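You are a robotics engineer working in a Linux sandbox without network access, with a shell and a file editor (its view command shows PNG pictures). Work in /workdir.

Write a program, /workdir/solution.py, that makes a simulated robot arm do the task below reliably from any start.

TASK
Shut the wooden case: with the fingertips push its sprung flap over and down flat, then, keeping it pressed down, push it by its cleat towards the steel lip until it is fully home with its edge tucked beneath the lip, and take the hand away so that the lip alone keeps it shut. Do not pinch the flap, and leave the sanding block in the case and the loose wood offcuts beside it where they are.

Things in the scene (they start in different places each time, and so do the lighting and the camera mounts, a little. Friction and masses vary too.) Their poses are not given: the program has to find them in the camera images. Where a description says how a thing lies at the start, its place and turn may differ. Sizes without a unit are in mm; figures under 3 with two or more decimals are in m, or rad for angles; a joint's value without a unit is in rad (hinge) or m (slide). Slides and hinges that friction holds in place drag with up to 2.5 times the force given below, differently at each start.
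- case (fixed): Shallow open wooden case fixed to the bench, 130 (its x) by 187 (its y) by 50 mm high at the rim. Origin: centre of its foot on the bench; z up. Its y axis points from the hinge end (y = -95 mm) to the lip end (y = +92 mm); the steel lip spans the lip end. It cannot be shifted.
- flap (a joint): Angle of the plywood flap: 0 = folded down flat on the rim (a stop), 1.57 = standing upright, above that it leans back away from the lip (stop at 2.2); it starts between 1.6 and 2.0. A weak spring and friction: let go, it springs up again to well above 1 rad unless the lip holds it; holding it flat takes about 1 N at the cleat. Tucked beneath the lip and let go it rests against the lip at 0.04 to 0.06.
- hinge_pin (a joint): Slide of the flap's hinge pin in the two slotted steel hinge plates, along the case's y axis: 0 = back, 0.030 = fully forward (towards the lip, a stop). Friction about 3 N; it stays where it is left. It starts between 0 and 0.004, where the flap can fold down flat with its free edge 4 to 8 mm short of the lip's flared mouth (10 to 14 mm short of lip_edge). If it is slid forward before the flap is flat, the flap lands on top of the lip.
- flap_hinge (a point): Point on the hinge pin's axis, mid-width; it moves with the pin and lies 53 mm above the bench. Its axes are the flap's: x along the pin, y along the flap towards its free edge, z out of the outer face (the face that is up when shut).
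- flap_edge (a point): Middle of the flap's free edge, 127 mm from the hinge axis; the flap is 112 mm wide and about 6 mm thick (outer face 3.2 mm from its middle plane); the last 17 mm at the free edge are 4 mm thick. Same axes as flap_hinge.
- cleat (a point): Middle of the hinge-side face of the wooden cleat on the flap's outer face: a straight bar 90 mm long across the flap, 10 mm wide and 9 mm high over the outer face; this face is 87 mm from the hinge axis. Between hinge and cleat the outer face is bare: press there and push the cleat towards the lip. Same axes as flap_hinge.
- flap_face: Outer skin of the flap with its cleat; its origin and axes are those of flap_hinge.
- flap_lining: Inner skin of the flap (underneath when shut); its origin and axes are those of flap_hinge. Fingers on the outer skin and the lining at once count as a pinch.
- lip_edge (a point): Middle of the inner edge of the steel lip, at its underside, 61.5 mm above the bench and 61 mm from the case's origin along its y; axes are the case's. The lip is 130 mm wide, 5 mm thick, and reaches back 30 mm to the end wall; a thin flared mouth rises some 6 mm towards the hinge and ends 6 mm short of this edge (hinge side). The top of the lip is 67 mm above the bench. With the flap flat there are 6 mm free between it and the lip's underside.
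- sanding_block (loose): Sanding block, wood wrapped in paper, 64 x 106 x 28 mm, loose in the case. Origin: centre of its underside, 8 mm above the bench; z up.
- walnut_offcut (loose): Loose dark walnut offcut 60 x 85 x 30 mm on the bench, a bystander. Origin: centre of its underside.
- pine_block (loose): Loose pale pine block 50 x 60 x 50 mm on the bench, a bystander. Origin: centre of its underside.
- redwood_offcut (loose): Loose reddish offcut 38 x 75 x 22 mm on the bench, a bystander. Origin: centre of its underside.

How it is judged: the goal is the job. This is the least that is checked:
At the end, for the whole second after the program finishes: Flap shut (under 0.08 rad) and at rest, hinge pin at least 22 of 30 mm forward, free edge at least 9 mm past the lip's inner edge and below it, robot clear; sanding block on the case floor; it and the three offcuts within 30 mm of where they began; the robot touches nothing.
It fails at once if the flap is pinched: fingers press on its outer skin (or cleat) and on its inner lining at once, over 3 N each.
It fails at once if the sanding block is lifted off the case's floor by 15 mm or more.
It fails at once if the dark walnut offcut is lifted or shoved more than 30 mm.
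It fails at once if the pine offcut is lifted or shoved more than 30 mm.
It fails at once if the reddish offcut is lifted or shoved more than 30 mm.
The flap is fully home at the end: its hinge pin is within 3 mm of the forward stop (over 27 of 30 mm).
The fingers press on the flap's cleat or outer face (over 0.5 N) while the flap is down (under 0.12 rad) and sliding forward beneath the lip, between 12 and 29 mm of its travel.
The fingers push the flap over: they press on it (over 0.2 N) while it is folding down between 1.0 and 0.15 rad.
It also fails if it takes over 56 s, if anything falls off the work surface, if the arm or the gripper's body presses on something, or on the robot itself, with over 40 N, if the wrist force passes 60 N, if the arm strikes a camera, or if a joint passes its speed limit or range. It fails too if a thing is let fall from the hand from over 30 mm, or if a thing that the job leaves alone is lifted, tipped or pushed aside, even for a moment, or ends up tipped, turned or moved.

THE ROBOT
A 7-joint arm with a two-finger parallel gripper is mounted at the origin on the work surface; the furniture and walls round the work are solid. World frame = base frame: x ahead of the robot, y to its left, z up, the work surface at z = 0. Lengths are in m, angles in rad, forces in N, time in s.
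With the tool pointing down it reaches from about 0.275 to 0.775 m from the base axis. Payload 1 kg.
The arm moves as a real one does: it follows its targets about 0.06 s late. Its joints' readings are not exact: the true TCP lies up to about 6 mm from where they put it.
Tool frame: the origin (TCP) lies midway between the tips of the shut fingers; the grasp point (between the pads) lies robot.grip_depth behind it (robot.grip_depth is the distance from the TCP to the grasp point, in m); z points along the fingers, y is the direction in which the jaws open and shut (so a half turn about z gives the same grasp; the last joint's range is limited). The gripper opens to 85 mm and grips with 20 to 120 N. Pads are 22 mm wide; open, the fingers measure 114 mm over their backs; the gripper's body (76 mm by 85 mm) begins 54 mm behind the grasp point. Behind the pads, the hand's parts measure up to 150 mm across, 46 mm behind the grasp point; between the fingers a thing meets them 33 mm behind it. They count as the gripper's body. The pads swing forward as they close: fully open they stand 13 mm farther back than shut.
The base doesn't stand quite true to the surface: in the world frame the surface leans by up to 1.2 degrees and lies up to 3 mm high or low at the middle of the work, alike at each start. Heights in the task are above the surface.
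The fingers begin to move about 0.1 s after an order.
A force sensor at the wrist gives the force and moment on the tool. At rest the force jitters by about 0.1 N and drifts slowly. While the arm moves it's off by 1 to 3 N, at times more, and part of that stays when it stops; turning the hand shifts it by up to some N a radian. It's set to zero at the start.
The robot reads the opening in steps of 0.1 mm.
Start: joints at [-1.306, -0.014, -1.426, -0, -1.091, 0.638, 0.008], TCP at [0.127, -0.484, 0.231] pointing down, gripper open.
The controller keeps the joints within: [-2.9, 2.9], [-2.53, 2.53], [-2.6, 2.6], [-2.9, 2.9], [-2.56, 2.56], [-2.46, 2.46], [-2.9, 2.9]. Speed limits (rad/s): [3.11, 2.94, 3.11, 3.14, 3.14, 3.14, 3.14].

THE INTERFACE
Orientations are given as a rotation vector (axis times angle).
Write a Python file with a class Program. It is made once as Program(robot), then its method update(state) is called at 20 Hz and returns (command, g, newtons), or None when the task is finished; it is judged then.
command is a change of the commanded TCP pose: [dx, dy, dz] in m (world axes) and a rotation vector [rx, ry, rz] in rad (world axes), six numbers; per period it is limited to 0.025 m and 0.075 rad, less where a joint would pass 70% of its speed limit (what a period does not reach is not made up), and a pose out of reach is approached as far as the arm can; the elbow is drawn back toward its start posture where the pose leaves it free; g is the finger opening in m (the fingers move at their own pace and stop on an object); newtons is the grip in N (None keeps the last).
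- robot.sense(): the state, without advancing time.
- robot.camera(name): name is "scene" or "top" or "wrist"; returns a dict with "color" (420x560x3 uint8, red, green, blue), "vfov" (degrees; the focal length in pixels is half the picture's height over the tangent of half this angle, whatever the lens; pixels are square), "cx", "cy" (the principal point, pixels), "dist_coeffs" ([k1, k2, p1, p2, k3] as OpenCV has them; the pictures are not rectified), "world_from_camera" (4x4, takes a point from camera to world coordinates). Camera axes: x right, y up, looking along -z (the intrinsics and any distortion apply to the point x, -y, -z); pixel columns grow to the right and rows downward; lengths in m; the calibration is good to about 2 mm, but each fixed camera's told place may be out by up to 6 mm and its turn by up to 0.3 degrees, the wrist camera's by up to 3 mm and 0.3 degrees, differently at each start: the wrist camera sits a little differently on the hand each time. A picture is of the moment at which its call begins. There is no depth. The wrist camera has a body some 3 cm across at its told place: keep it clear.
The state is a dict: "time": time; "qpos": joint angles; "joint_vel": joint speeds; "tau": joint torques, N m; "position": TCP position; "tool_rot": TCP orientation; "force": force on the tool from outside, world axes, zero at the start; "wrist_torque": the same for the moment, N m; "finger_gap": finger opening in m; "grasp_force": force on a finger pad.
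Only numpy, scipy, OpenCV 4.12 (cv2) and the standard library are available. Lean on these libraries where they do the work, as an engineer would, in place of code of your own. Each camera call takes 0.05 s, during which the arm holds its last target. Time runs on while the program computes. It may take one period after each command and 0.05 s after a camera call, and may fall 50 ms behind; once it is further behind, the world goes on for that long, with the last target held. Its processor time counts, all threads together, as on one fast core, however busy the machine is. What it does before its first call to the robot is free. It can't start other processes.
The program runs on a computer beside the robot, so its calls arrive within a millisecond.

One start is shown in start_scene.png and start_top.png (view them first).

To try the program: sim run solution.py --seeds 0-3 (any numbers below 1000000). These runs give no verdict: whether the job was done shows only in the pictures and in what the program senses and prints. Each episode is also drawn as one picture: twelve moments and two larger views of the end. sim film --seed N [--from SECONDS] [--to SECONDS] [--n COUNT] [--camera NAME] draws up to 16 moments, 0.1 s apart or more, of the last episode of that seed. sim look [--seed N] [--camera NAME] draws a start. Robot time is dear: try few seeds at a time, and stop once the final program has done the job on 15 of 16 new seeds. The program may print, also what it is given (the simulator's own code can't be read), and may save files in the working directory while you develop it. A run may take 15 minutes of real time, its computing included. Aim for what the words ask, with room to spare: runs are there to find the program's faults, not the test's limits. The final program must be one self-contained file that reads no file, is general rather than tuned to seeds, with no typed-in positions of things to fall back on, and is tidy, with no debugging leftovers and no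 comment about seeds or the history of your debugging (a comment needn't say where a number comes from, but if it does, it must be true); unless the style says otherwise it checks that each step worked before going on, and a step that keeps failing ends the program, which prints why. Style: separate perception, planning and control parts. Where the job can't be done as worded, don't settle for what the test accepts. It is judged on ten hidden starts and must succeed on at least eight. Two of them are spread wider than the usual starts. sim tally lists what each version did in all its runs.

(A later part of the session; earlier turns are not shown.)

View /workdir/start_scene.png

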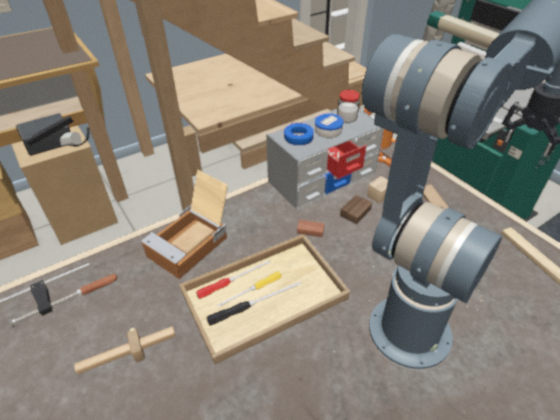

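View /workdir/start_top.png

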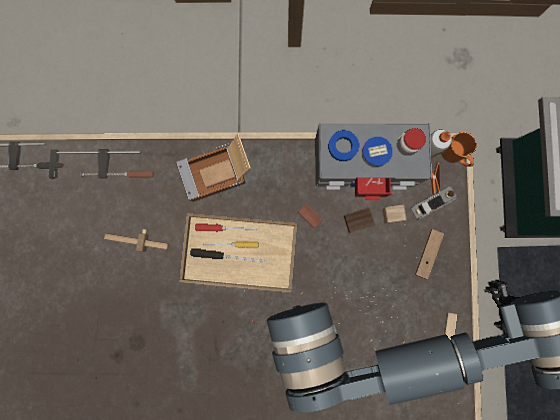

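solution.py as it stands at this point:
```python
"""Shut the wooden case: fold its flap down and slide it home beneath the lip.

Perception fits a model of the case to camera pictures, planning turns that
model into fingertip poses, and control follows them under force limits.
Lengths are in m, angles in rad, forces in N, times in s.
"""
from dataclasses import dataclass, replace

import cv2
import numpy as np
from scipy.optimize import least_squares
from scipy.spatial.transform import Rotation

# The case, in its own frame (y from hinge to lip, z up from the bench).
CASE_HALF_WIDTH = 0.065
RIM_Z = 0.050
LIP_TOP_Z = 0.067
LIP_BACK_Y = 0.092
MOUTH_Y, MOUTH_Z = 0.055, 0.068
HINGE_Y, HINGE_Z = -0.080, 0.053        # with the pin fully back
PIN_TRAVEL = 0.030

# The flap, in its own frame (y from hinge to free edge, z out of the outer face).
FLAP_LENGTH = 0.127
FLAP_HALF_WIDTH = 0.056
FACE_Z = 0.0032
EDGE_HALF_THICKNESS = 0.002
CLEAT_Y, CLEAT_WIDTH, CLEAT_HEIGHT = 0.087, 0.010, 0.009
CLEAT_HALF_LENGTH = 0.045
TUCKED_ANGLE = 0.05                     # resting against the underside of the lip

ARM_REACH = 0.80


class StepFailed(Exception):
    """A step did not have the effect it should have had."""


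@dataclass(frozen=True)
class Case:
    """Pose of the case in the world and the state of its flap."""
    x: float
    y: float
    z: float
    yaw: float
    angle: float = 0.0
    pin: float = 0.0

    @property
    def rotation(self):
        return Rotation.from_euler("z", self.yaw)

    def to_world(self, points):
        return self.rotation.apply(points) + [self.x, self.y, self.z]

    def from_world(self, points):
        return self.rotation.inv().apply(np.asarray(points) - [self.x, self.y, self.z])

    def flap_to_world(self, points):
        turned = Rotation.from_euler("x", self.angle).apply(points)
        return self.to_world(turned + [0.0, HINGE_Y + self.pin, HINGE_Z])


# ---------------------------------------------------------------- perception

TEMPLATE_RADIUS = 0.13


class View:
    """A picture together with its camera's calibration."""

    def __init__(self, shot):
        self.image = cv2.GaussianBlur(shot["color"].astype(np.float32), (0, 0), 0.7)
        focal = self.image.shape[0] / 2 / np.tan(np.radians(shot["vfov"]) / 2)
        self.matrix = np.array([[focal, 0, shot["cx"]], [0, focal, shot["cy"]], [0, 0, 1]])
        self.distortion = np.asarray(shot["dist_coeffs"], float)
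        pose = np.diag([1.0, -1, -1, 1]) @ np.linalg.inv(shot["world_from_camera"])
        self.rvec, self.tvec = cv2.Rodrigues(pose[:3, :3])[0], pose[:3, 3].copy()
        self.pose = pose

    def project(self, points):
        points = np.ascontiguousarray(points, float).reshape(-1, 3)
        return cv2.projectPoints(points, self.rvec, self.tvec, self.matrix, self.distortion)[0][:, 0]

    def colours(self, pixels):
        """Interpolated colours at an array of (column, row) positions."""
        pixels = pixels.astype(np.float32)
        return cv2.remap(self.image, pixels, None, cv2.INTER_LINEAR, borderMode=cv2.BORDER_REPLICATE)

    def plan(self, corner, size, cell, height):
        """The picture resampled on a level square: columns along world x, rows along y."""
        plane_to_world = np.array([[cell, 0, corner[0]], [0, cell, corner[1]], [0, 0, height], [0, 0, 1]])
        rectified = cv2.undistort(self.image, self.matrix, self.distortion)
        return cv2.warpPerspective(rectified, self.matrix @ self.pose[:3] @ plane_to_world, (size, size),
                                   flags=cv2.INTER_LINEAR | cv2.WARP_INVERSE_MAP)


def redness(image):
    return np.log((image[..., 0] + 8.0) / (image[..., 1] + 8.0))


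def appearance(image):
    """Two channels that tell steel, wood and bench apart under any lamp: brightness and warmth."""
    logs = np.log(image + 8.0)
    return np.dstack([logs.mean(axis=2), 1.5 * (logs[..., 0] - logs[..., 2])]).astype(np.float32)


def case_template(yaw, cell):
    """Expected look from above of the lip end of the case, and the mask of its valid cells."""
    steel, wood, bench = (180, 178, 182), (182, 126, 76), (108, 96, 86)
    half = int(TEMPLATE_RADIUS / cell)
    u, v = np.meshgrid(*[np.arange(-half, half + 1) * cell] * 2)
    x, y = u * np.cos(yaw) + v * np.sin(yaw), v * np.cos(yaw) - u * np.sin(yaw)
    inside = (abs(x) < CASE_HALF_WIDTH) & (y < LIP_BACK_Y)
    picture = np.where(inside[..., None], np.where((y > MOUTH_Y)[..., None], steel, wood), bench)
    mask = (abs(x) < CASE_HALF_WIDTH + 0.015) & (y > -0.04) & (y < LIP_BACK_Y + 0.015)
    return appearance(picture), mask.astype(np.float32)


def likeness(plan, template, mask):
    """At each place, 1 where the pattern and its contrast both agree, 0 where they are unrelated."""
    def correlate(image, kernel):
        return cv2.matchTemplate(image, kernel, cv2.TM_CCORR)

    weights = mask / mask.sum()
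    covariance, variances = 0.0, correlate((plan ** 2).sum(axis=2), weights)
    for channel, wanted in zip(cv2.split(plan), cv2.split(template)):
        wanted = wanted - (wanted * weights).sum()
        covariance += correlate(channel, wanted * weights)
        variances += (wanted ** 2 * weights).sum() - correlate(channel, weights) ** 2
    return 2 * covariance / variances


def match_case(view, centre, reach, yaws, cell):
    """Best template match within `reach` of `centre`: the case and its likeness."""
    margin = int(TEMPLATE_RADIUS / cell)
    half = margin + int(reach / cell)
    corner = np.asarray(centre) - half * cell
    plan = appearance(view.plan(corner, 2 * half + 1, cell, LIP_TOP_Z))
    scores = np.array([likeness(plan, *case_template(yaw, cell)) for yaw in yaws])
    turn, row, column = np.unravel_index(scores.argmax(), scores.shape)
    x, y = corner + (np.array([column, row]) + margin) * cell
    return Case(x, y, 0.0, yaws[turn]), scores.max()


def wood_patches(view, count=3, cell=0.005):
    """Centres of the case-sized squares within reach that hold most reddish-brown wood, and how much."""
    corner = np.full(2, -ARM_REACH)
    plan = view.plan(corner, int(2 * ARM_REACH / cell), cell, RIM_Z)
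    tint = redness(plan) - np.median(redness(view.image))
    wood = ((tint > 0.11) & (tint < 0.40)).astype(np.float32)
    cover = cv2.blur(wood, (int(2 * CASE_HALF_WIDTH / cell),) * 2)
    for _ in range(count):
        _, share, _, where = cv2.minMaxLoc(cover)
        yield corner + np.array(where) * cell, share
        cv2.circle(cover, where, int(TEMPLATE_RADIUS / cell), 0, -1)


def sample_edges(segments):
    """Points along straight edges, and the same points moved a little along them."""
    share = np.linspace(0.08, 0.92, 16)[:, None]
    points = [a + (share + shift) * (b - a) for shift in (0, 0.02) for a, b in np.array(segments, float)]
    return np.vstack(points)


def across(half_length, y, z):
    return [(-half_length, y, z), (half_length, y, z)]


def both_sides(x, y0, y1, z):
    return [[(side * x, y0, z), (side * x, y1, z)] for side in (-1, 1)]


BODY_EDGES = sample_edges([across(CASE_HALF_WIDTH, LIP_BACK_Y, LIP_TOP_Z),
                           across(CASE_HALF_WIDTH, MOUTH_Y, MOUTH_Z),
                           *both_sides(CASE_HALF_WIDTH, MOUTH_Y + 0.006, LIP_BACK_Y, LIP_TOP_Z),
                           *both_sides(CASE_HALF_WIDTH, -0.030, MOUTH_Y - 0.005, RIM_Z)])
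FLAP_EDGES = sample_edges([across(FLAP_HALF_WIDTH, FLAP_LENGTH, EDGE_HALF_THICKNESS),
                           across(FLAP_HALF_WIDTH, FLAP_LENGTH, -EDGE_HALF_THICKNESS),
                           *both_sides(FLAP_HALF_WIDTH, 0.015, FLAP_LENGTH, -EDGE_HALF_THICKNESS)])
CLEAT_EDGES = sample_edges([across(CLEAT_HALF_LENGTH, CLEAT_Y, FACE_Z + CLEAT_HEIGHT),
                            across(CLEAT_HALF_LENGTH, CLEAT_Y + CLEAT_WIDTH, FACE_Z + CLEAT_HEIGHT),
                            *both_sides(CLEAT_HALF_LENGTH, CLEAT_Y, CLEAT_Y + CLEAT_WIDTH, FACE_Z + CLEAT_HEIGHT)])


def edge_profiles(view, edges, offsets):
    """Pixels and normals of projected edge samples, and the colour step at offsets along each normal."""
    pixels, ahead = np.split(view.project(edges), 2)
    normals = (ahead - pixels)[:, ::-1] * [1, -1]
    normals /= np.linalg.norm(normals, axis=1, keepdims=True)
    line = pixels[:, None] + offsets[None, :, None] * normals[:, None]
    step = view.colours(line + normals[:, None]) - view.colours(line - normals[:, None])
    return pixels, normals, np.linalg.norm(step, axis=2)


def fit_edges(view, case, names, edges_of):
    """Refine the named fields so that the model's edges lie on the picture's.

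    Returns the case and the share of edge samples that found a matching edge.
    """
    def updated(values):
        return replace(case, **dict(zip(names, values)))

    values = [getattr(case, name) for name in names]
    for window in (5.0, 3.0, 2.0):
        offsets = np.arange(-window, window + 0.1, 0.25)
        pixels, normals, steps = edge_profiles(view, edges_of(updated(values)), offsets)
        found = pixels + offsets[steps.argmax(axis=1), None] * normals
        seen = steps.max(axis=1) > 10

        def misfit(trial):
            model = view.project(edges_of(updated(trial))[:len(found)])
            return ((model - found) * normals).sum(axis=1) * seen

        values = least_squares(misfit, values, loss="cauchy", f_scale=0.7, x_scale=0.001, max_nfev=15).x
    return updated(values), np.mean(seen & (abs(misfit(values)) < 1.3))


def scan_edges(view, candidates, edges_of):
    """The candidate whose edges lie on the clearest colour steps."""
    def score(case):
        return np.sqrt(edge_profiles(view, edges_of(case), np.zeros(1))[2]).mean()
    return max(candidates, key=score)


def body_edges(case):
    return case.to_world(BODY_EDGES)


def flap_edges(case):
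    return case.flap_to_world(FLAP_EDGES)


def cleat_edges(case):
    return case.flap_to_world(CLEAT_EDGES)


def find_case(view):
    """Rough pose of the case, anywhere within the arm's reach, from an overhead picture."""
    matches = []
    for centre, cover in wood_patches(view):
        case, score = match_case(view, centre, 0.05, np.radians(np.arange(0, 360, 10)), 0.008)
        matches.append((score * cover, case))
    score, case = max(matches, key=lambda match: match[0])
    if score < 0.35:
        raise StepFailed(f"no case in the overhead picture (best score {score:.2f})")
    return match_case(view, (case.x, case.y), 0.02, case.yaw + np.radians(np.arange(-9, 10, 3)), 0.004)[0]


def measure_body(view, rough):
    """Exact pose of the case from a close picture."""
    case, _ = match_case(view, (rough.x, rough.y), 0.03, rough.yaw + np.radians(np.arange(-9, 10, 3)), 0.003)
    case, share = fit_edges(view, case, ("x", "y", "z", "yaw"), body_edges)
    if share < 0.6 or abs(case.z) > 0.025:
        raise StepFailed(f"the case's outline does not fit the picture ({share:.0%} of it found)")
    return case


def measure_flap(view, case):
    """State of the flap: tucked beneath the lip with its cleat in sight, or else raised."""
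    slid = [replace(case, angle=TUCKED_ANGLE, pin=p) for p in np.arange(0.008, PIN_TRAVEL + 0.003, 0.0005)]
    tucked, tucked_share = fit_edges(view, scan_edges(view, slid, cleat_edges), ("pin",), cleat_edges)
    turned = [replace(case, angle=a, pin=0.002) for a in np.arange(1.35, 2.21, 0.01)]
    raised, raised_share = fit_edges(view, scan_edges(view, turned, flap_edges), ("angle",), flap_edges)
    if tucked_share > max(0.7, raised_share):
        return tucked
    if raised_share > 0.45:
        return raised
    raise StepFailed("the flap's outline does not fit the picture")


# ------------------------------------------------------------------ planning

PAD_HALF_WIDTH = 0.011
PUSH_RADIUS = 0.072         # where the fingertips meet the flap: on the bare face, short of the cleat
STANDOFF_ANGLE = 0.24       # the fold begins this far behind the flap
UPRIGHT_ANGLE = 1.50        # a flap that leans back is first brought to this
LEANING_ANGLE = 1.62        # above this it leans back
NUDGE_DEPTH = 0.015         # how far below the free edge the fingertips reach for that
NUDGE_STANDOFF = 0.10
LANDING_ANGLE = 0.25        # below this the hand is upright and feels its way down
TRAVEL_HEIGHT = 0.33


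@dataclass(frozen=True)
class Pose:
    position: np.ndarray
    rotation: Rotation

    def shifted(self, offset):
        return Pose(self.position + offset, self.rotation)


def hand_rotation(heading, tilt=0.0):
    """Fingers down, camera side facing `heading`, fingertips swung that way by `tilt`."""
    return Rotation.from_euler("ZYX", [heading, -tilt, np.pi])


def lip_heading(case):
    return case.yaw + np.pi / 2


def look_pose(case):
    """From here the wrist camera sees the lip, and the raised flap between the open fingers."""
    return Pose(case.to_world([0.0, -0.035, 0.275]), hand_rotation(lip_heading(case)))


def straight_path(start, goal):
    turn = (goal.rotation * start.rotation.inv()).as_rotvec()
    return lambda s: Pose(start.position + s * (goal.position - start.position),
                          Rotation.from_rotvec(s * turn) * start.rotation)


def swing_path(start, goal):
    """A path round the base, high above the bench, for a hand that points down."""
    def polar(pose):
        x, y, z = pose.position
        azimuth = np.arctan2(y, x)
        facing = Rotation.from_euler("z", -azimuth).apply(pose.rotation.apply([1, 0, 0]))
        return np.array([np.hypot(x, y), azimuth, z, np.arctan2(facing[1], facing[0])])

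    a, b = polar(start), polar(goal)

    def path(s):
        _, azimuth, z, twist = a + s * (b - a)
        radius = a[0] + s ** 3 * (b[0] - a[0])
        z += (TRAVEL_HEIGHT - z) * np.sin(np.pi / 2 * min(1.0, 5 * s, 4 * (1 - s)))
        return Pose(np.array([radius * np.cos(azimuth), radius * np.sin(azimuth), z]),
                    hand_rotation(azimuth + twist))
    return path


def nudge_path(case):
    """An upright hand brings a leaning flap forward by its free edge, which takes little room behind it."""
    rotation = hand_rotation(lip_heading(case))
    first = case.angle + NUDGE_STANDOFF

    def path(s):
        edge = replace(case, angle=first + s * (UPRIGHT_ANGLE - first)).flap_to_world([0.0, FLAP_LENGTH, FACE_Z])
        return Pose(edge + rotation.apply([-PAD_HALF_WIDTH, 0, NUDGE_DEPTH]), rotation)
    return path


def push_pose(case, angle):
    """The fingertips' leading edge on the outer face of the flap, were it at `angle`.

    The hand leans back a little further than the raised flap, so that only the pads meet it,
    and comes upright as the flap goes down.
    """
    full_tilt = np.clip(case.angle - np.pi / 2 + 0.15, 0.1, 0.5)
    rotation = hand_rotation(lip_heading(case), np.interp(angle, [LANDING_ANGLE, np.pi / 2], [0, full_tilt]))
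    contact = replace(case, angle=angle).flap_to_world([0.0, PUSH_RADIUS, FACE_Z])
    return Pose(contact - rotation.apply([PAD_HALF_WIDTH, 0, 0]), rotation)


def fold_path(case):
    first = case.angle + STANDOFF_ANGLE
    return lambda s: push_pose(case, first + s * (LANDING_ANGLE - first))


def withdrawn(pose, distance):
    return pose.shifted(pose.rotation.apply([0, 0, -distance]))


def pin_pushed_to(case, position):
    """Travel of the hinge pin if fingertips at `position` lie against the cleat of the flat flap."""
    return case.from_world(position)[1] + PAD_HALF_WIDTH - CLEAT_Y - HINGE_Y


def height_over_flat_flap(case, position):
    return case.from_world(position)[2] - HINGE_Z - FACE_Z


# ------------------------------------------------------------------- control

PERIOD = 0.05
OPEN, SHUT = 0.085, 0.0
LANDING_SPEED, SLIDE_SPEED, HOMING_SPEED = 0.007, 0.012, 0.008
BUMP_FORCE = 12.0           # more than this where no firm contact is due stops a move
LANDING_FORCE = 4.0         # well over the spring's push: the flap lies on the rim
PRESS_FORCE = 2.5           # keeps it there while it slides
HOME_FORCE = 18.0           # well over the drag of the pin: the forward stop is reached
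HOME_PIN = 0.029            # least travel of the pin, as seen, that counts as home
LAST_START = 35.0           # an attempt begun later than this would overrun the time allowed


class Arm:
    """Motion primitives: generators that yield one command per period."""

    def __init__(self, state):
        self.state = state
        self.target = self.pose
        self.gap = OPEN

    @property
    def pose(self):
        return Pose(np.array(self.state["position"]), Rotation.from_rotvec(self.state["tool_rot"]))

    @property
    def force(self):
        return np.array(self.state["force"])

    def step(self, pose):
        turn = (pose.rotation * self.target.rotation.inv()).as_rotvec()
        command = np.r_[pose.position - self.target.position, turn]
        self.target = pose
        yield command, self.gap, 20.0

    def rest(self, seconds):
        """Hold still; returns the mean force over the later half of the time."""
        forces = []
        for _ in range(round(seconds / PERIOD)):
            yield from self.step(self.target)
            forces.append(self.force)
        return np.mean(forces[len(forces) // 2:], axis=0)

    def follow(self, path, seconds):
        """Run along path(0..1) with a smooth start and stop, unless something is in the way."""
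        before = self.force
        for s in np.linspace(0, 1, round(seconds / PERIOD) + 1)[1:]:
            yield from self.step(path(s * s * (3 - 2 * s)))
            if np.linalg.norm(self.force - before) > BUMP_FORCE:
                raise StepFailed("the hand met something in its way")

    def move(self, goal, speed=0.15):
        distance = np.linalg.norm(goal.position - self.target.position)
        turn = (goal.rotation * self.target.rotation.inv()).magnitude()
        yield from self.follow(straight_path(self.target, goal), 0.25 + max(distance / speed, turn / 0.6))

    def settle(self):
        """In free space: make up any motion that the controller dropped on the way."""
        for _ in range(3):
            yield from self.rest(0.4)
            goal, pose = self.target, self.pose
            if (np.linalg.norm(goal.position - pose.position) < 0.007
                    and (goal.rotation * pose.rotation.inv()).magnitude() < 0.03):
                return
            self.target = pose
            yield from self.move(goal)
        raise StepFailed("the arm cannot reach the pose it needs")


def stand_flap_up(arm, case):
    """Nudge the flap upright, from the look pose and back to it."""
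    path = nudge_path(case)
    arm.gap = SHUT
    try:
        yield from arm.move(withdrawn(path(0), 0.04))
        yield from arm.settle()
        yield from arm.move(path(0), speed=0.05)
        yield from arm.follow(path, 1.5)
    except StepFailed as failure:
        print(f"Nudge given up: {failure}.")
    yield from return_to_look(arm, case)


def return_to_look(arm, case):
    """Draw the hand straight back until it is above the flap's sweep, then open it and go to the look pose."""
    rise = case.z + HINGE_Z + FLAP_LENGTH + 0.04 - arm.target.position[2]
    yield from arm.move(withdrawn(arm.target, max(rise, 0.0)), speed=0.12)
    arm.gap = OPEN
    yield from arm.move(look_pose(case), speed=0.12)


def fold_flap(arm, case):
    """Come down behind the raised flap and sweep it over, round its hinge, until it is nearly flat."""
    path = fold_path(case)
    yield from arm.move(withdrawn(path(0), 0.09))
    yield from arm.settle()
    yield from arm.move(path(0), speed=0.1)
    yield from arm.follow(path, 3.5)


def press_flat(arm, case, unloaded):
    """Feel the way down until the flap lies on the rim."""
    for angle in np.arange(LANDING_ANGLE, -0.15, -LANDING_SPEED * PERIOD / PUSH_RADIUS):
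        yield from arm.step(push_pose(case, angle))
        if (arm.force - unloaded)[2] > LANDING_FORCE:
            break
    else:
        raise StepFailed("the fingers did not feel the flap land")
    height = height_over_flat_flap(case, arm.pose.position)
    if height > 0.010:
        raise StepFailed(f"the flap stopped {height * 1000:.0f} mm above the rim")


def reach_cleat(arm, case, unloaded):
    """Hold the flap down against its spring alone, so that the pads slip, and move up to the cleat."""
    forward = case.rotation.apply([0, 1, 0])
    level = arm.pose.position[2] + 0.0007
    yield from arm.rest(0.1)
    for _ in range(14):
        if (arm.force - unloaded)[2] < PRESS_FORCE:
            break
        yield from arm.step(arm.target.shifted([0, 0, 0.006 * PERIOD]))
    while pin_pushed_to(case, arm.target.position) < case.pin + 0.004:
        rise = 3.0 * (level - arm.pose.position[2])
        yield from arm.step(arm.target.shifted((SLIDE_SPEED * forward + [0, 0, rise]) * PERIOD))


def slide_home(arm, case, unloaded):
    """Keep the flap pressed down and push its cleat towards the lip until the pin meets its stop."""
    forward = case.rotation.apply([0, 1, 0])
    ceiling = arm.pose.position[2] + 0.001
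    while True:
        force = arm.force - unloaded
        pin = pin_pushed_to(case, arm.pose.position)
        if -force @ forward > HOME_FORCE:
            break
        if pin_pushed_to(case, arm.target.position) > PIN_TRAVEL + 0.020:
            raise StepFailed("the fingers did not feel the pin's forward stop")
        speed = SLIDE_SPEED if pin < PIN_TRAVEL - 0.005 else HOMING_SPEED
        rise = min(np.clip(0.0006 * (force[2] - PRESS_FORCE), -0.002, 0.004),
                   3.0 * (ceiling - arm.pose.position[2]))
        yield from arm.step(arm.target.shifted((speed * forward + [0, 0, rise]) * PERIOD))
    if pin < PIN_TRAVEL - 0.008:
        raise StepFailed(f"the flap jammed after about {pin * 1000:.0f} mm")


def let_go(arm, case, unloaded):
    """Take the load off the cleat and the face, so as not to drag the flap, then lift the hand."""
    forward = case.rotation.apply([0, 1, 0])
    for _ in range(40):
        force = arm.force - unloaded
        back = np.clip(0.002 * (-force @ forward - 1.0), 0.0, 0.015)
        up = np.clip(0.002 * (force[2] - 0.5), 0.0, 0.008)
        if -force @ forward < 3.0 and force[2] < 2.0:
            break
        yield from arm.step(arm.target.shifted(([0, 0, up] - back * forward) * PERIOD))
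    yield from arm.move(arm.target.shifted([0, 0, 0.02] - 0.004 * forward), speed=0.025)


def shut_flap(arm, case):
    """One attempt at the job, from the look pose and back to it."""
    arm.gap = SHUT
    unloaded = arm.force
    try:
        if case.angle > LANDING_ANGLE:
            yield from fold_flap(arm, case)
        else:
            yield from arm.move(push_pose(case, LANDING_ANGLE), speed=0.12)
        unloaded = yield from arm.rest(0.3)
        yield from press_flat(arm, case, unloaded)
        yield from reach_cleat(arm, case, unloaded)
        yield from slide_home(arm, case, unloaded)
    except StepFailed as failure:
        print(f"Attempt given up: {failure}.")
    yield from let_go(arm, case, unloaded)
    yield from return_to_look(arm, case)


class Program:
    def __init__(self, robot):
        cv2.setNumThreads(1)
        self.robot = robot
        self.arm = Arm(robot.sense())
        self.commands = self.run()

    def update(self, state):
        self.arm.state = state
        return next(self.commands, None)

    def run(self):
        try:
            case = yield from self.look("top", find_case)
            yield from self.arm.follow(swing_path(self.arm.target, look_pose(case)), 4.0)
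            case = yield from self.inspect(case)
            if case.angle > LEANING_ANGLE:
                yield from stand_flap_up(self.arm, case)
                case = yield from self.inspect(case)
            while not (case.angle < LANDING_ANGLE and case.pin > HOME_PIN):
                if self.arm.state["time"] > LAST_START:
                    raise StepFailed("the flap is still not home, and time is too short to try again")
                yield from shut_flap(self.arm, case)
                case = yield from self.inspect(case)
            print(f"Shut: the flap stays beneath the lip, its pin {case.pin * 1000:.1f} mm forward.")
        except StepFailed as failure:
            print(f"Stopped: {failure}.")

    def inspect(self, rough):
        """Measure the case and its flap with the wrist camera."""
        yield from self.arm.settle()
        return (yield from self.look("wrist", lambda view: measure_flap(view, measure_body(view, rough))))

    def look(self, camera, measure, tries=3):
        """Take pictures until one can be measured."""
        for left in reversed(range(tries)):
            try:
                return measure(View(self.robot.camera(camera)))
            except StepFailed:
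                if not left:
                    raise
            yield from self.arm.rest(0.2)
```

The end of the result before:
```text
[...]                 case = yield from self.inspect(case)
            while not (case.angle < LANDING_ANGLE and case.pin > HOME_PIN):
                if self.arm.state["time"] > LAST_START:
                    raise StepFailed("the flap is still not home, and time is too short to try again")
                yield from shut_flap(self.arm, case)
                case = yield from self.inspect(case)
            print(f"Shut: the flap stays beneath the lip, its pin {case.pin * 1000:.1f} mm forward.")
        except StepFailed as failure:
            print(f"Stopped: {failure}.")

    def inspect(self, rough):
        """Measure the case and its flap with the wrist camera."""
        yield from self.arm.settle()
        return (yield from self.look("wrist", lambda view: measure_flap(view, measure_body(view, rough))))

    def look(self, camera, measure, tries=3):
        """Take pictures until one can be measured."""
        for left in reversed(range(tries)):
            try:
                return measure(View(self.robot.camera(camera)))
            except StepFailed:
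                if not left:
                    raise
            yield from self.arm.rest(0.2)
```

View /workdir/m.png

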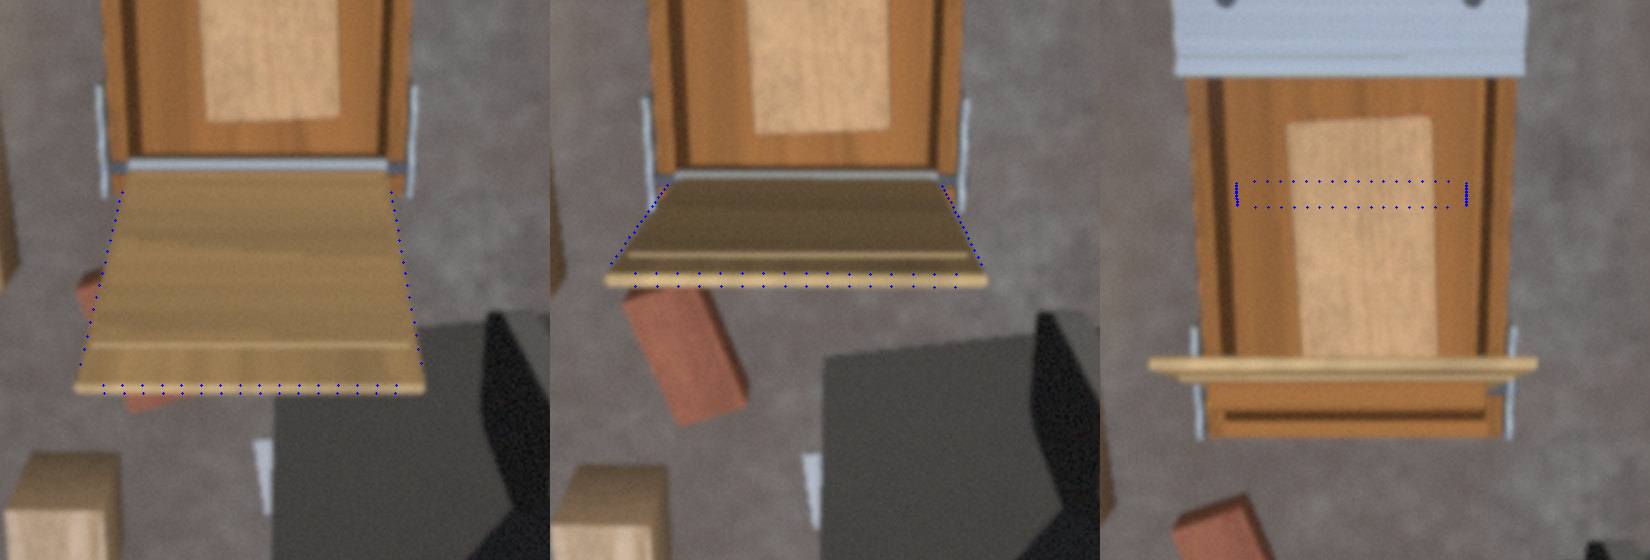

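```bash
cd /workdir; python3 - <<'E'
s=open('solution.py').read()
a=s.index('def measure_flap'); b=s.index('# ------------------------------------------------------------------ planning')
s=s[:a]+'''def measure_raised(view, rough):
    """The case with the angle of its raised flap."""
    case = measure_body(view, rough)
    turned = [replace(case, angle=a, pin=START_PIN) for a in np.arange(1.35, 2.21, 0.01)]
    case, share = fit_edges(view, scan_edges(view, turned, flap_edges), ("angle",), flap_edges)
    if share < 0.4:
        raise StepFailed(f"the flap's outline does not fit the picture ({share:.0%} of it found)")
    return case


def measure_tucked(view, rough):
    """The case with the travel of its pin, from the cleat of a flap held by the lip; None if it is not held."""
    case = measure_body(view, rough)
    slid = [replace(case, angle=TUCKED_ANGLE, pin=p) for p in np.arange(0.008, PIN_TRAVEL + 0.003, 0.0005)]
    case, share = fit_edges(view, scan_edges(view, slid, cleat_edges), ("pin",), cleat_edges)
    return case if share > 0.65 else None


'''+s[b:]
s=s.replace("PIN_TRAVEL = 0.030\n","PIN_TRAVEL = 0.030\nSTART_PIN = 0.002                       # middle of the range in which the pin starts\n")
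s=s.replace("NUDGE_STANDOFF = 0.10\n","NUDGE_STANDOFF = 0.10       # the nudge begins this far behind the flap\n")
s=s.replace("HOME_FORCE = 18.0 ","DRAG_FORCE = 12.0           # enough for the pads to draw the flap along by friction\nHOME_FORCE = 18.0 ")
a=s.index('def press_flat'); b=s.index('def reach_cleat')
s=s[:a]+'''def land(arm, case, unloaded):
    """Feel the way down until the flap stops; returns how far above the rim that is at the fingers."""
    for angle in np.arange(LANDING_ANGLE, -0.15, -LANDING_SPEED * PERIOD / PUSH_RADIUS):
        yield from arm.step(push_pose(case, angle))
        if (arm.force - unloaded)[2] > LANDING_FORCE:
            return height_over_flat_flap(case, arm.pose.position)
    raise StepFailed("the fingers did not feel the flap land")


def draw_back(arm, case, unloaded):
    """Drag a flap that has landed on top of the lip back towards the hinge end, and ease off again."""
    backward = case.rotation.apply([0, -1, 0])
    for _ in range(40):
        rise = np.clip(0.001 * ((arm.force - unloaded)[2] - DRAG_FORCE), -0.006, 0.006)
        yield from arm.step(arm.target.shifted((SLIDE_SPEED * backward + [0, 0, rise]) * PERIOD))
    hover = push_pose(case, LANDING_ANGLE)
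    lifted = Pose(np.r_[arm.pose.position[:2], hover.position[2]], hover.rotation)
    yield from arm.move(lifted, speed=0.03, limit=2 * HOME_FORCE)
    yield from arm.move(hover, speed=0.03)


def press_flat(arm, case, unloaded):
    """Bring the flap down on to the rim."""
    if (yield from land(arm, case, unloaded)) > ON_LIP_HEIGHT:
        print("The flap landed on the lip: drawing it back.")
        yield from draw_back(arm, case, unloaded)
        if (yield from land(arm, case, unloaded)) > ON_LIP_HEIGHT:
            raise StepFailed("the flap does not go down flat")


'''+s[b:]
s=s.replace("HOME_PIN = 0.029 ","ON_LIP_HEIGHT = 0.008       # a flap that stops higher than this is not on the rim\nHOME_PIN = 0.029 ")
s=s.replace("def follow(self, path, seconds)","def follow(self, path, seconds, limit=BUMP_FORCE)").replace("before) > BUMP_FORCE:","before) > limit:")
s=s.replace("def move(self, goal, speed=0.15)","def move(self, goal, speed=0.15, limit=BUMP_FORCE)").replace("turn / 0.6))","turn / 0.6), limit)")
s=s.replace("arm.target.shifted([0, 0, 0.02] - 0.004 * forward), speed=0.025)","arm.target.shifted([0, 0, 0.015] - 0.004 * forward), speed=0.025, limit=HOME_FORCE)")
a=s.index('def shut_flap'); b=s.index('class Program')
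s=s[:a]+'''def tuck_flap(arm, case):
    """Press the nearly flat flap down, slide it home and let go; on failure, let it rise round its hinge."""
    unloaded = yield from arm.rest(0.3)
    try:
        yield from press_flat(arm, case, unloaded)
        yield from reach_cleat(arm, case, unloaded)
        yield from slide_home(arm, case, unloaded)
    except StepFailed:
        yield from let_go(arm, case, unloaded)
        path = fold_path(replace(case, angle=UPRIGHT_ANGLE))
        yield from arm.move(path(1), speed=0.05)
        yield from arm.follow(lambda s: path(1 - s), 2.0)
        raise
    yield from let_go(arm, case, unloaded)


def shut_flap(arm, case):
    """One attempt at the job, from the look pose and back to it."""
    arm.gap = SHUT
    try:
        if case.angle > LANDING_ANGLE:
            yield from fold_flap(arm, case)
        else:
            yield from arm.move(push_pose(case, LANDING_ANGLE), speed=0.12)
        yield from tuck_flap(arm, case)
    except StepFailed as failure:
        print(f"Attempt given up: {failure}.")
    yield from return_to_look(arm, case)


'''+s[b:]
a=s.index('    def run(self)'); b=s.index('    def look(self')
s=s[:a]+'''    def run(self):
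        try:
            case = yield from self.job()
            print(f"Shut: the flap stays beneath the lip, its pin {case.pin * 1000:.1f} mm forward.")
        except StepFailed as failure:
            print(f"Stopped: {failure}.")

    def job(self):
        arm = self.arm
        rough = yield from self.look("top", find_case)
        yield from arm.follow(swing_path(arm.target, look_pose(rough)), 4.0)
        raised = yield from self.inspect(measure_raised, rough)
        if raised.angle > LEANING_ANGLE:
            yield from stand_flap_up(arm, raised)
            raised = yield from self.inspect(measure_raised, raised)
        tucked = None
        while arm.state["time"] < LAST_START:
            # A flap that was let go springs back no further than where it stood before.
            yield from shut_flap(arm, tucked or raised)
            tucked = yield from self.inspect(measure_tucked, raised)
            if tucked and tucked.pin > HOME_PIN:
                return tucked
        raise StepFailed("the flap is not home, and time is too short to try again")

    def inspect(self, measure, rough):
        """Measure the case with the wrist camera, from the look pose."""
        yield from self.arm.settle()
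        return (yield from self.look("wrist", lambda view: measure(view, rough)))

'''+s[b:]
s=s.replace("class Program:","# ------------------------------------------------------------------ sequence\n\nclass Program:")
open('solution.py','w').write(s)
E
# fault B: abort after landing (clean retreat). fault C: abort with a straight lift, which pulls the pin forward
(cat solution.py; cat <<'E'

_pf=press_flat; _n=[0]
def press_flat(arm,case,unloaded):
    _n[0]+=1
    yield from _pf(arm,case,unloaded)
    if _n[0]==1: raise StepFailed('injected')
E
cat devtail.py) > devB.py
(cat solution.py; cat <<'E'

_tf=tuck_flap; _n=[0]
def tuck_flap(arm,case):
    _n[0]+=1
    if _n[0]==1: raise StepFailed('injected')
    yield from _tf(arm,case)
_l=land
def land(a,c,u):
    h=yield from _l(a,c,u); print('h',h); return h
E
cat devtail.py) > devC.py
sim run devB.py --seeds 36; sim run devC.py --seeds 36
```

```text
seed 36: ran (46.08 s, 1.02 s of it while the program computed)
  peaks (forces smoothed over 0.04 s; joint_speed as a share of its limit): {'wrist_N': 21.64, 'joint_speed': 0.19}
  printed:
    Attempt given up: injected.
    Shut: the flap stays beneath the lip, its pin 29.9 mm forward.
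    data/r_1799222647354536549.pkl
seed 36 drawn, picture: /workdir/pics/film_14_36.png
1 run
seed 36: ran (44.25 s, 1.05 s of it while the program computed)
  peaks (forces smoothed over 0.04 s; joint_speed as a share of its limit): {'wrist_N': 25.07, 'joint_speed': 0.19}
  printed:
    Attempt given up: injected.
    h 0.011920062529916954
    The flap landed on the lip: drawing it back.
    h 0.002940731078442492
    Shut: the flap stays beneath the lip, its pin 29.9 mm forward.
    data/r_1799222741816727675.pkl
seed 36 drawn, picture: /workdir/pics/film_15_36.png
1 run
```

```bash
cd /workdir; python3 -m pyflakes solution.py 2>/dev/null; grep -n "DBG\|seed" solution.py; sim run solution.py --seeds 1000-1007
```

```text
seed 1000: ran (31.14 s, 0.74 s of it while the program computed)
  peaks (forces smoothed over 0.04 s; joint_speed as a share of its limit): {'wrist_N': 21.47, 'joint_speed': 0.23}
  printed:
    Shut: the flap stays beneath the lip, its pin 30.2 mm forward.
seed 1001: ran (30.95 s, 0.7 s of it while the program computed)
  peaks (forces smoothed over 0.04 s; joint_speed as a share of its limit): {'wrist_N': 19.46, 'joint_speed': 0.19}
  printed:
    Shut: the flap stays beneath the lip, its pin 31.3 mm forward.
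seed 1002: ran (31.04 s, 0.79 s of it while the program computed)
  peaks (forces smoothed over 0.04 s; joint_speed as a share of its limit): {'wrist_N': 20.85, 'joint_speed': 0.21}
  printed:
    Shut: the flap stays beneath the lip, its pin 31.0 mm forward.
seed 1003: ran (30.99 s, 0.84 s of it while the program computed)
  peaks (forces smoothed over 0.04 s; joint_speed as a share of its limit): {'wrist_N': 20.06, 'joint_speed': 0.22}
  printed:
    Shut: the flap stays beneath the lip, its pin 30.8 mm forward.
seed 1004: ran (31.26 s, 0.76 s of it while the program computed)
  peaks (forces smoothed over 0.04 s; joint_speed as a share of its limit): {'wrist_N': 19.49, 'joint_speed': 0.19}
  printed:
    Shut: the flap stays beneath the lip, its pin 30.9 mm forward.
seed 1005: ran (24.27 s, 0.68 s of it while the program computed)
  peaks (forces smoothed over 0.04 s; joint_speed as a share of its limit): {'wrist_N': 18.46, 'joint_speed': 0.2}
  printed:
    Shut: the flap stays beneath the lip, its pin 30.6 mm forward.
seed 1006: ran (30.22 s, 0.62 s of it while the program computed)
  peaks (forces smoothed over 0.04 s; joint_speed as a share of its limit): {'wrist_N': 21.64, 'joint_speed': 0.2}
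  printed:
    Shut: the flap stays beneath the lip, its pin 30.6 mm forward.
seed 1007: ran (30.82 s, 0.72 s of it while the program computed)
  peaks (forces smoothed over 0.04 s; joint_speed as a share of its limit): {'wrist_N': 21.82, 'joint_speed': 0.21}
  printed:
    Shut: the flap stays beneath the lip, its pin 31.2 mm forward.
seed 1000 drawn, picture: /workdir/pics/film_23_1000.png
seed 1001 drawn, picture: /workdir/pics/film_23_1001.png
seed 1002 drawn, picture: /workdir/pics/film_23_1002.png
seed 1003 drawn, picture: /workdir/pics/film_23_1003.png
seed 1004 drawn, picture: /workdir/pics/film_23_1004.png
seed 1005 drawn, picture: /workdir/pics/film_23_1005.png
seed 1006 drawn, picture: /workdir/pics/film_23_1006.png
seed 1007 drawn, picture: /workdir/pics/film_23_1007.png
8 run
```

```bash
cd /workdir; sim film --seed 1002 --from 6.5 --to 28 --n 16 --camera wrist; cp $(ls -t pics/part_*_1002.png | head -1) m2.png; sim run solution.py --seeds 1008-1015 | grep -v drawn; sim tally; python3 -c "
import cv2,glob,numpy as np
im=[cv2.imread(glob.glob('pics/film_*_%d.png'%s)[0])[675:975,130:470] for s in range(1000,1016)]
cv2.imwrite('m.png',np.vstack([np.hstack(im[i:i+4]) for i in range(0,16,4)]))"
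```

View /workdir/m.png

View /workdir/m2.png

```text
picture: /workdir/pics/part_3_1002.png
seed 1008: ran (30.53 s, 0.73 s of it while the program computed)
  peaks (forces smoothed over 0.04 s; joint_speed as a share of its limit): {'wrist_N': 17.7, 'joint_speed': 0.22}
  printed:
    Shut: the flap stays beneath the lip, its pin 30.8 mm forward.
seed 1009: ran (30.9 s, 0.75 s of it while the program computed)
  peaks (forces smoothed over 0.04 s; joint_speed as a share of its limit): {'wrist_N': 20.55, 'joint_speed': 0.2}
  printed:
    Shut: the flap stays beneath the lip, its pin 31.0 mm forward.
seed 1010: ran (30.25 s, 0.65 s of it while the program computed)
  peaks (forces smoothed over 0.04 s; joint_speed as a share of its limit): {'wrist_N': 19.38, 'joint_speed': 0.2}
  printed:
    Shut: the flap stays beneath the lip, its pin 30.8 mm forward.
seed 1011: ran (31.13 s, 0.68 s of it while the program computed)
  peaks (forces smoothed over 0.04 s; joint_speed as a share of its limit): {'wrist_N': 20.46, 'joint_speed': 0.22}
  printed:
    Shut: the flap stays beneath the lip, its pin 30.8 mm forward.
seed 1012: ran (30.65 s, 0.6 s of it while the program computed)
  peaks (forces smoothed over 0.04 s; joint_speed as a share of its limit): {'wrist_N': 18.66, 'joint_speed': 0.22}
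  printed:
    Shut: the flap stays beneath the lip, its pin 30.5 mm forward.
seed 1013: ran (30.79 s, 0.69 s of it while the program computed)
  peaks (forces smoothed over 0.04 s; joint_speed as a share of its limit): {'wrist_N': 20.36, 'joint_speed': 0.2}
  printed:
    Shut: the flap stays beneath the lip, its pin 31.0 mm forward.
seed 1014: ran (31.06 s, 0.71 s of it while the program computed)
  peaks (forces smoothed over 0.04 s; joint_speed as a share of its limit): {'wrist_N': 19.26, 'joint_speed': 0.22}
  printed:
    Shut: the flap stays beneath the lip, its pin 30.8 mm forward.
seed 1015: ran (30.83 s, 0.68 s of it while the program computed)
  peaks (forces smoothed over 0.04 s; joint_speed as a share of its limit): {'wrist_N': 20.15, 'joint_speed': 0.22}
  printed:
    Shut: the flap stays beneath the lip, its pin 30.5 mm forward.
8 run
version 1, probe0.py: 2 runs, on seeds 0-1; peak wrist force 0 N, highest fall 0 mm, largest shift of a thing to be left alone 0 mm
version 2, probe1.py: 2 runs, on seeds 2-3; peak wrist force 1 N, highest fall 0 mm, largest shift of a thing to be left alone 0 mm
version 3, dev.py: 1 runs, on seeds 3; peak wrist force 22 N, highest fall 0 mm, largest shift of a thing to be left alone 0 mm
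version 4, dev.py: 2 runs, on seeds 4-5; peak wrist force 23 N, highest fall 0 mm, largest shift of a thing to be left alone 0 mm
version 5, devA.py: 1 runs, on seeds 8; peak wrist force 18 N, highest fall 0 mm, largest shift of a thing to be left alone 0 mm
version 6, devB.py: 1 runs, on seeds 9; peak wrist force 1 N, highest fall 0 mm, largest shift of a thing to be left alone 0 mm
version 7, dev.py: 3 runs, on seeds 9,16,44; peak wrist force 20 N, highest fall 0 mm, largest shift of a thing to be left alone 0 mm
version 8, devB.py: 1 runs, on seeds 36; peak wrist force 9 N, highest fall 0 mm, largest shift of a thing to be left alone 0 mm
version 9, devB.py: 1 runs, on seeds 36; peak wrist force 22 N, highest fall 0 mm, largest shift of a thing to be left alone 0 mm
version 10, devC.py: 1 runs, on seeds 36; peak wrist force 25 N, highest fall 0 mm, largest shift of a thing to be left alone 0 mm
version 11, solution.py as it stands: 16 runs, on seeds 1000-1015; peak wrist force 22 N, highest fall 0 mm, largest shift of a thing to be left alone 0 mm
```

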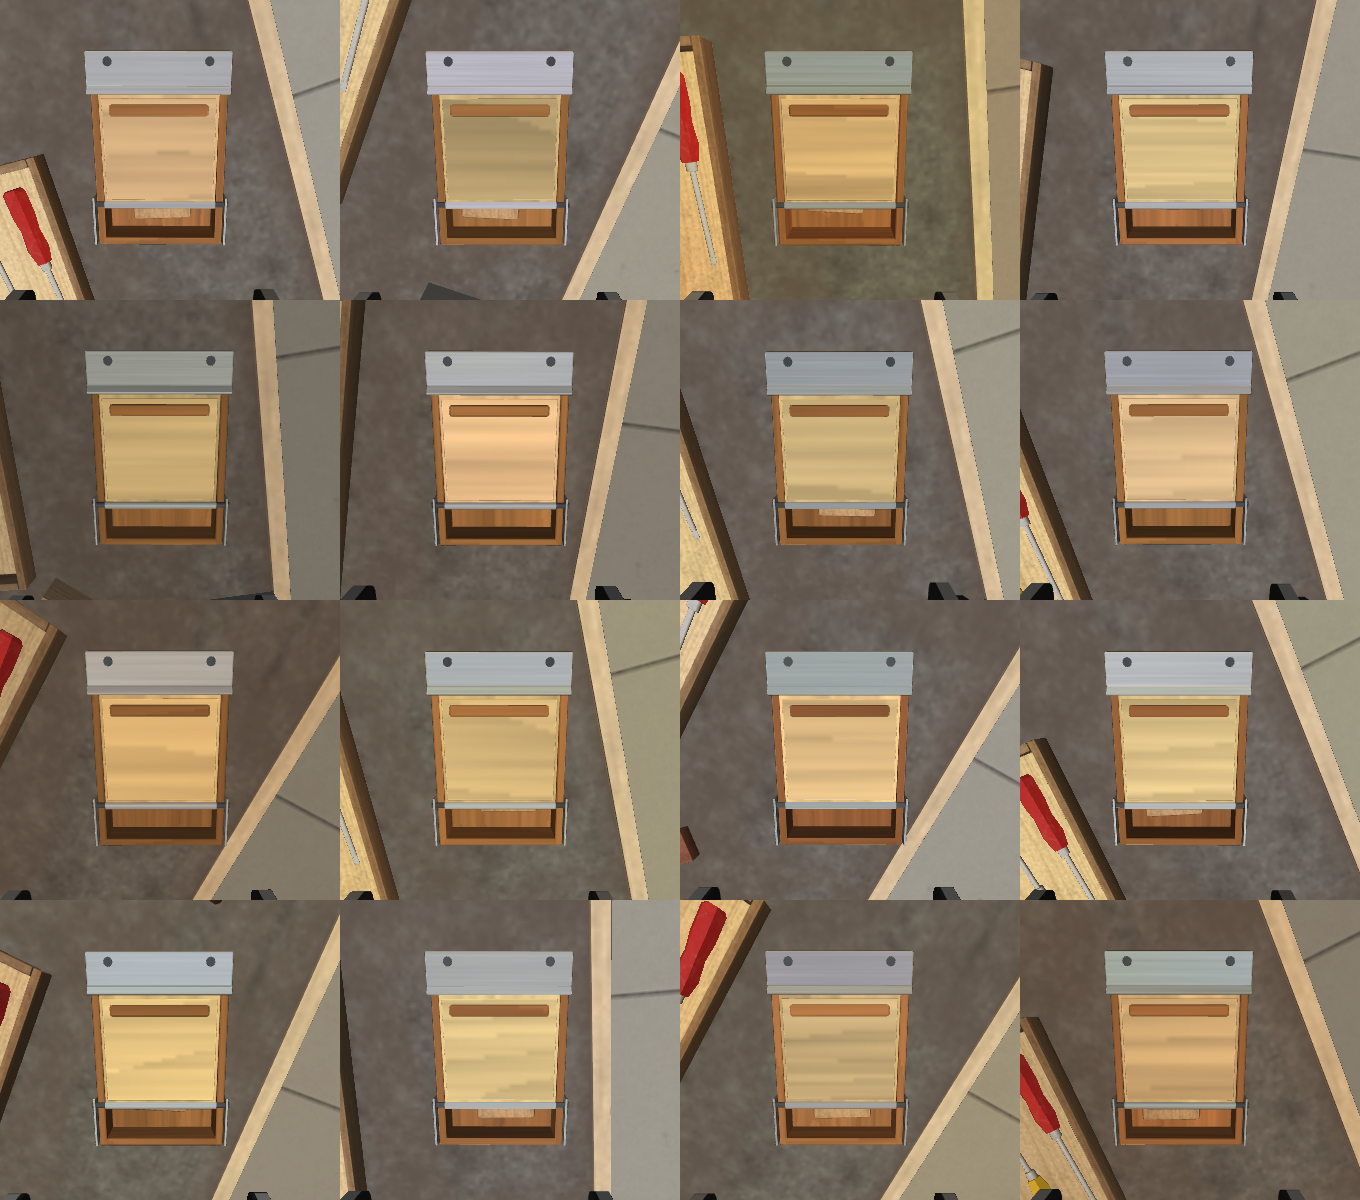

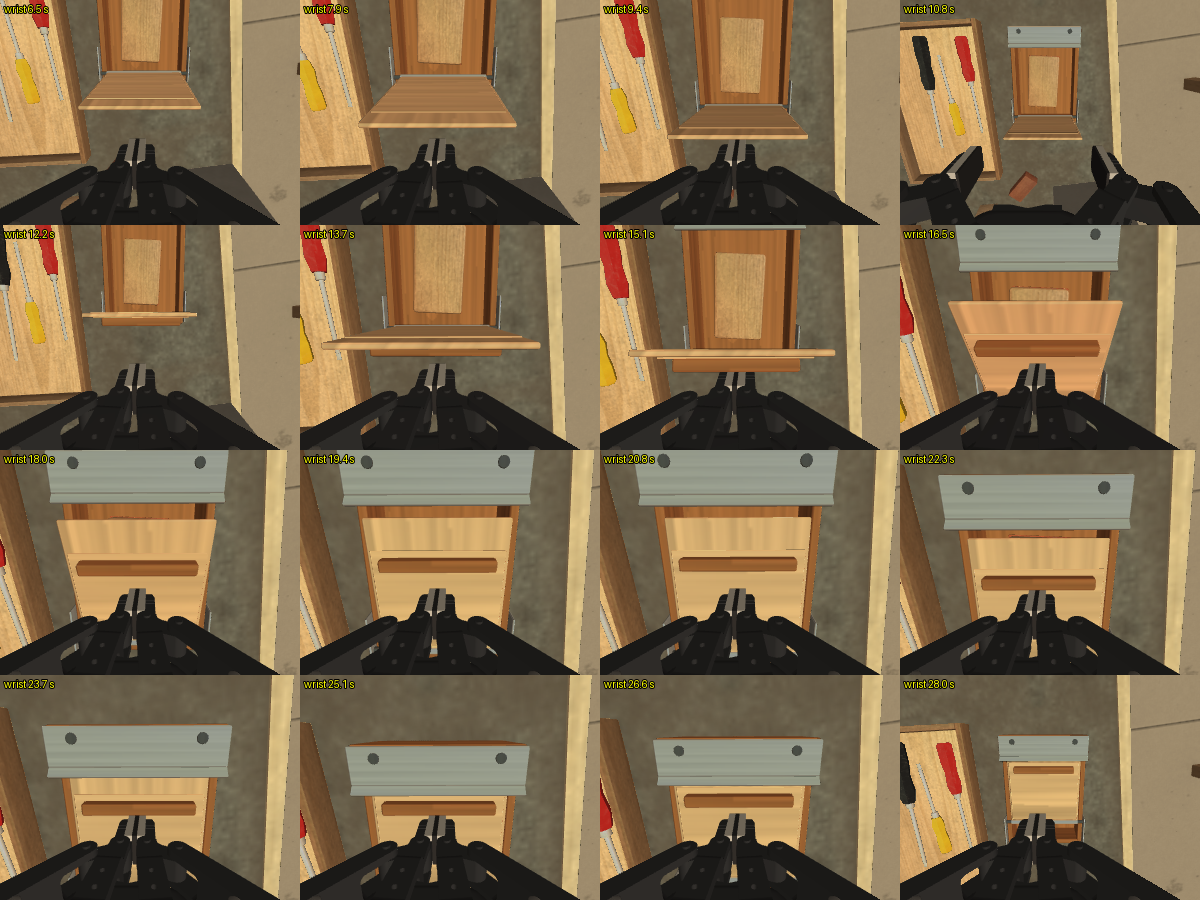

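```bash
cd /workdir; rm -rf dev*.py fault*.py probe*.py t[0-9].py ov.py pl.py m.png m2.png data __pycache__; ls; sim tally | tail -1
```

```text
pics
solution.py
start_scene.png
start_top.png
version 11, solution.py as it stands: 16 runs, on seeds 1000-1015; peak wrist force 22 N, highest fall 0 mm, largest shift of a thing to be left alone 0 mm
```

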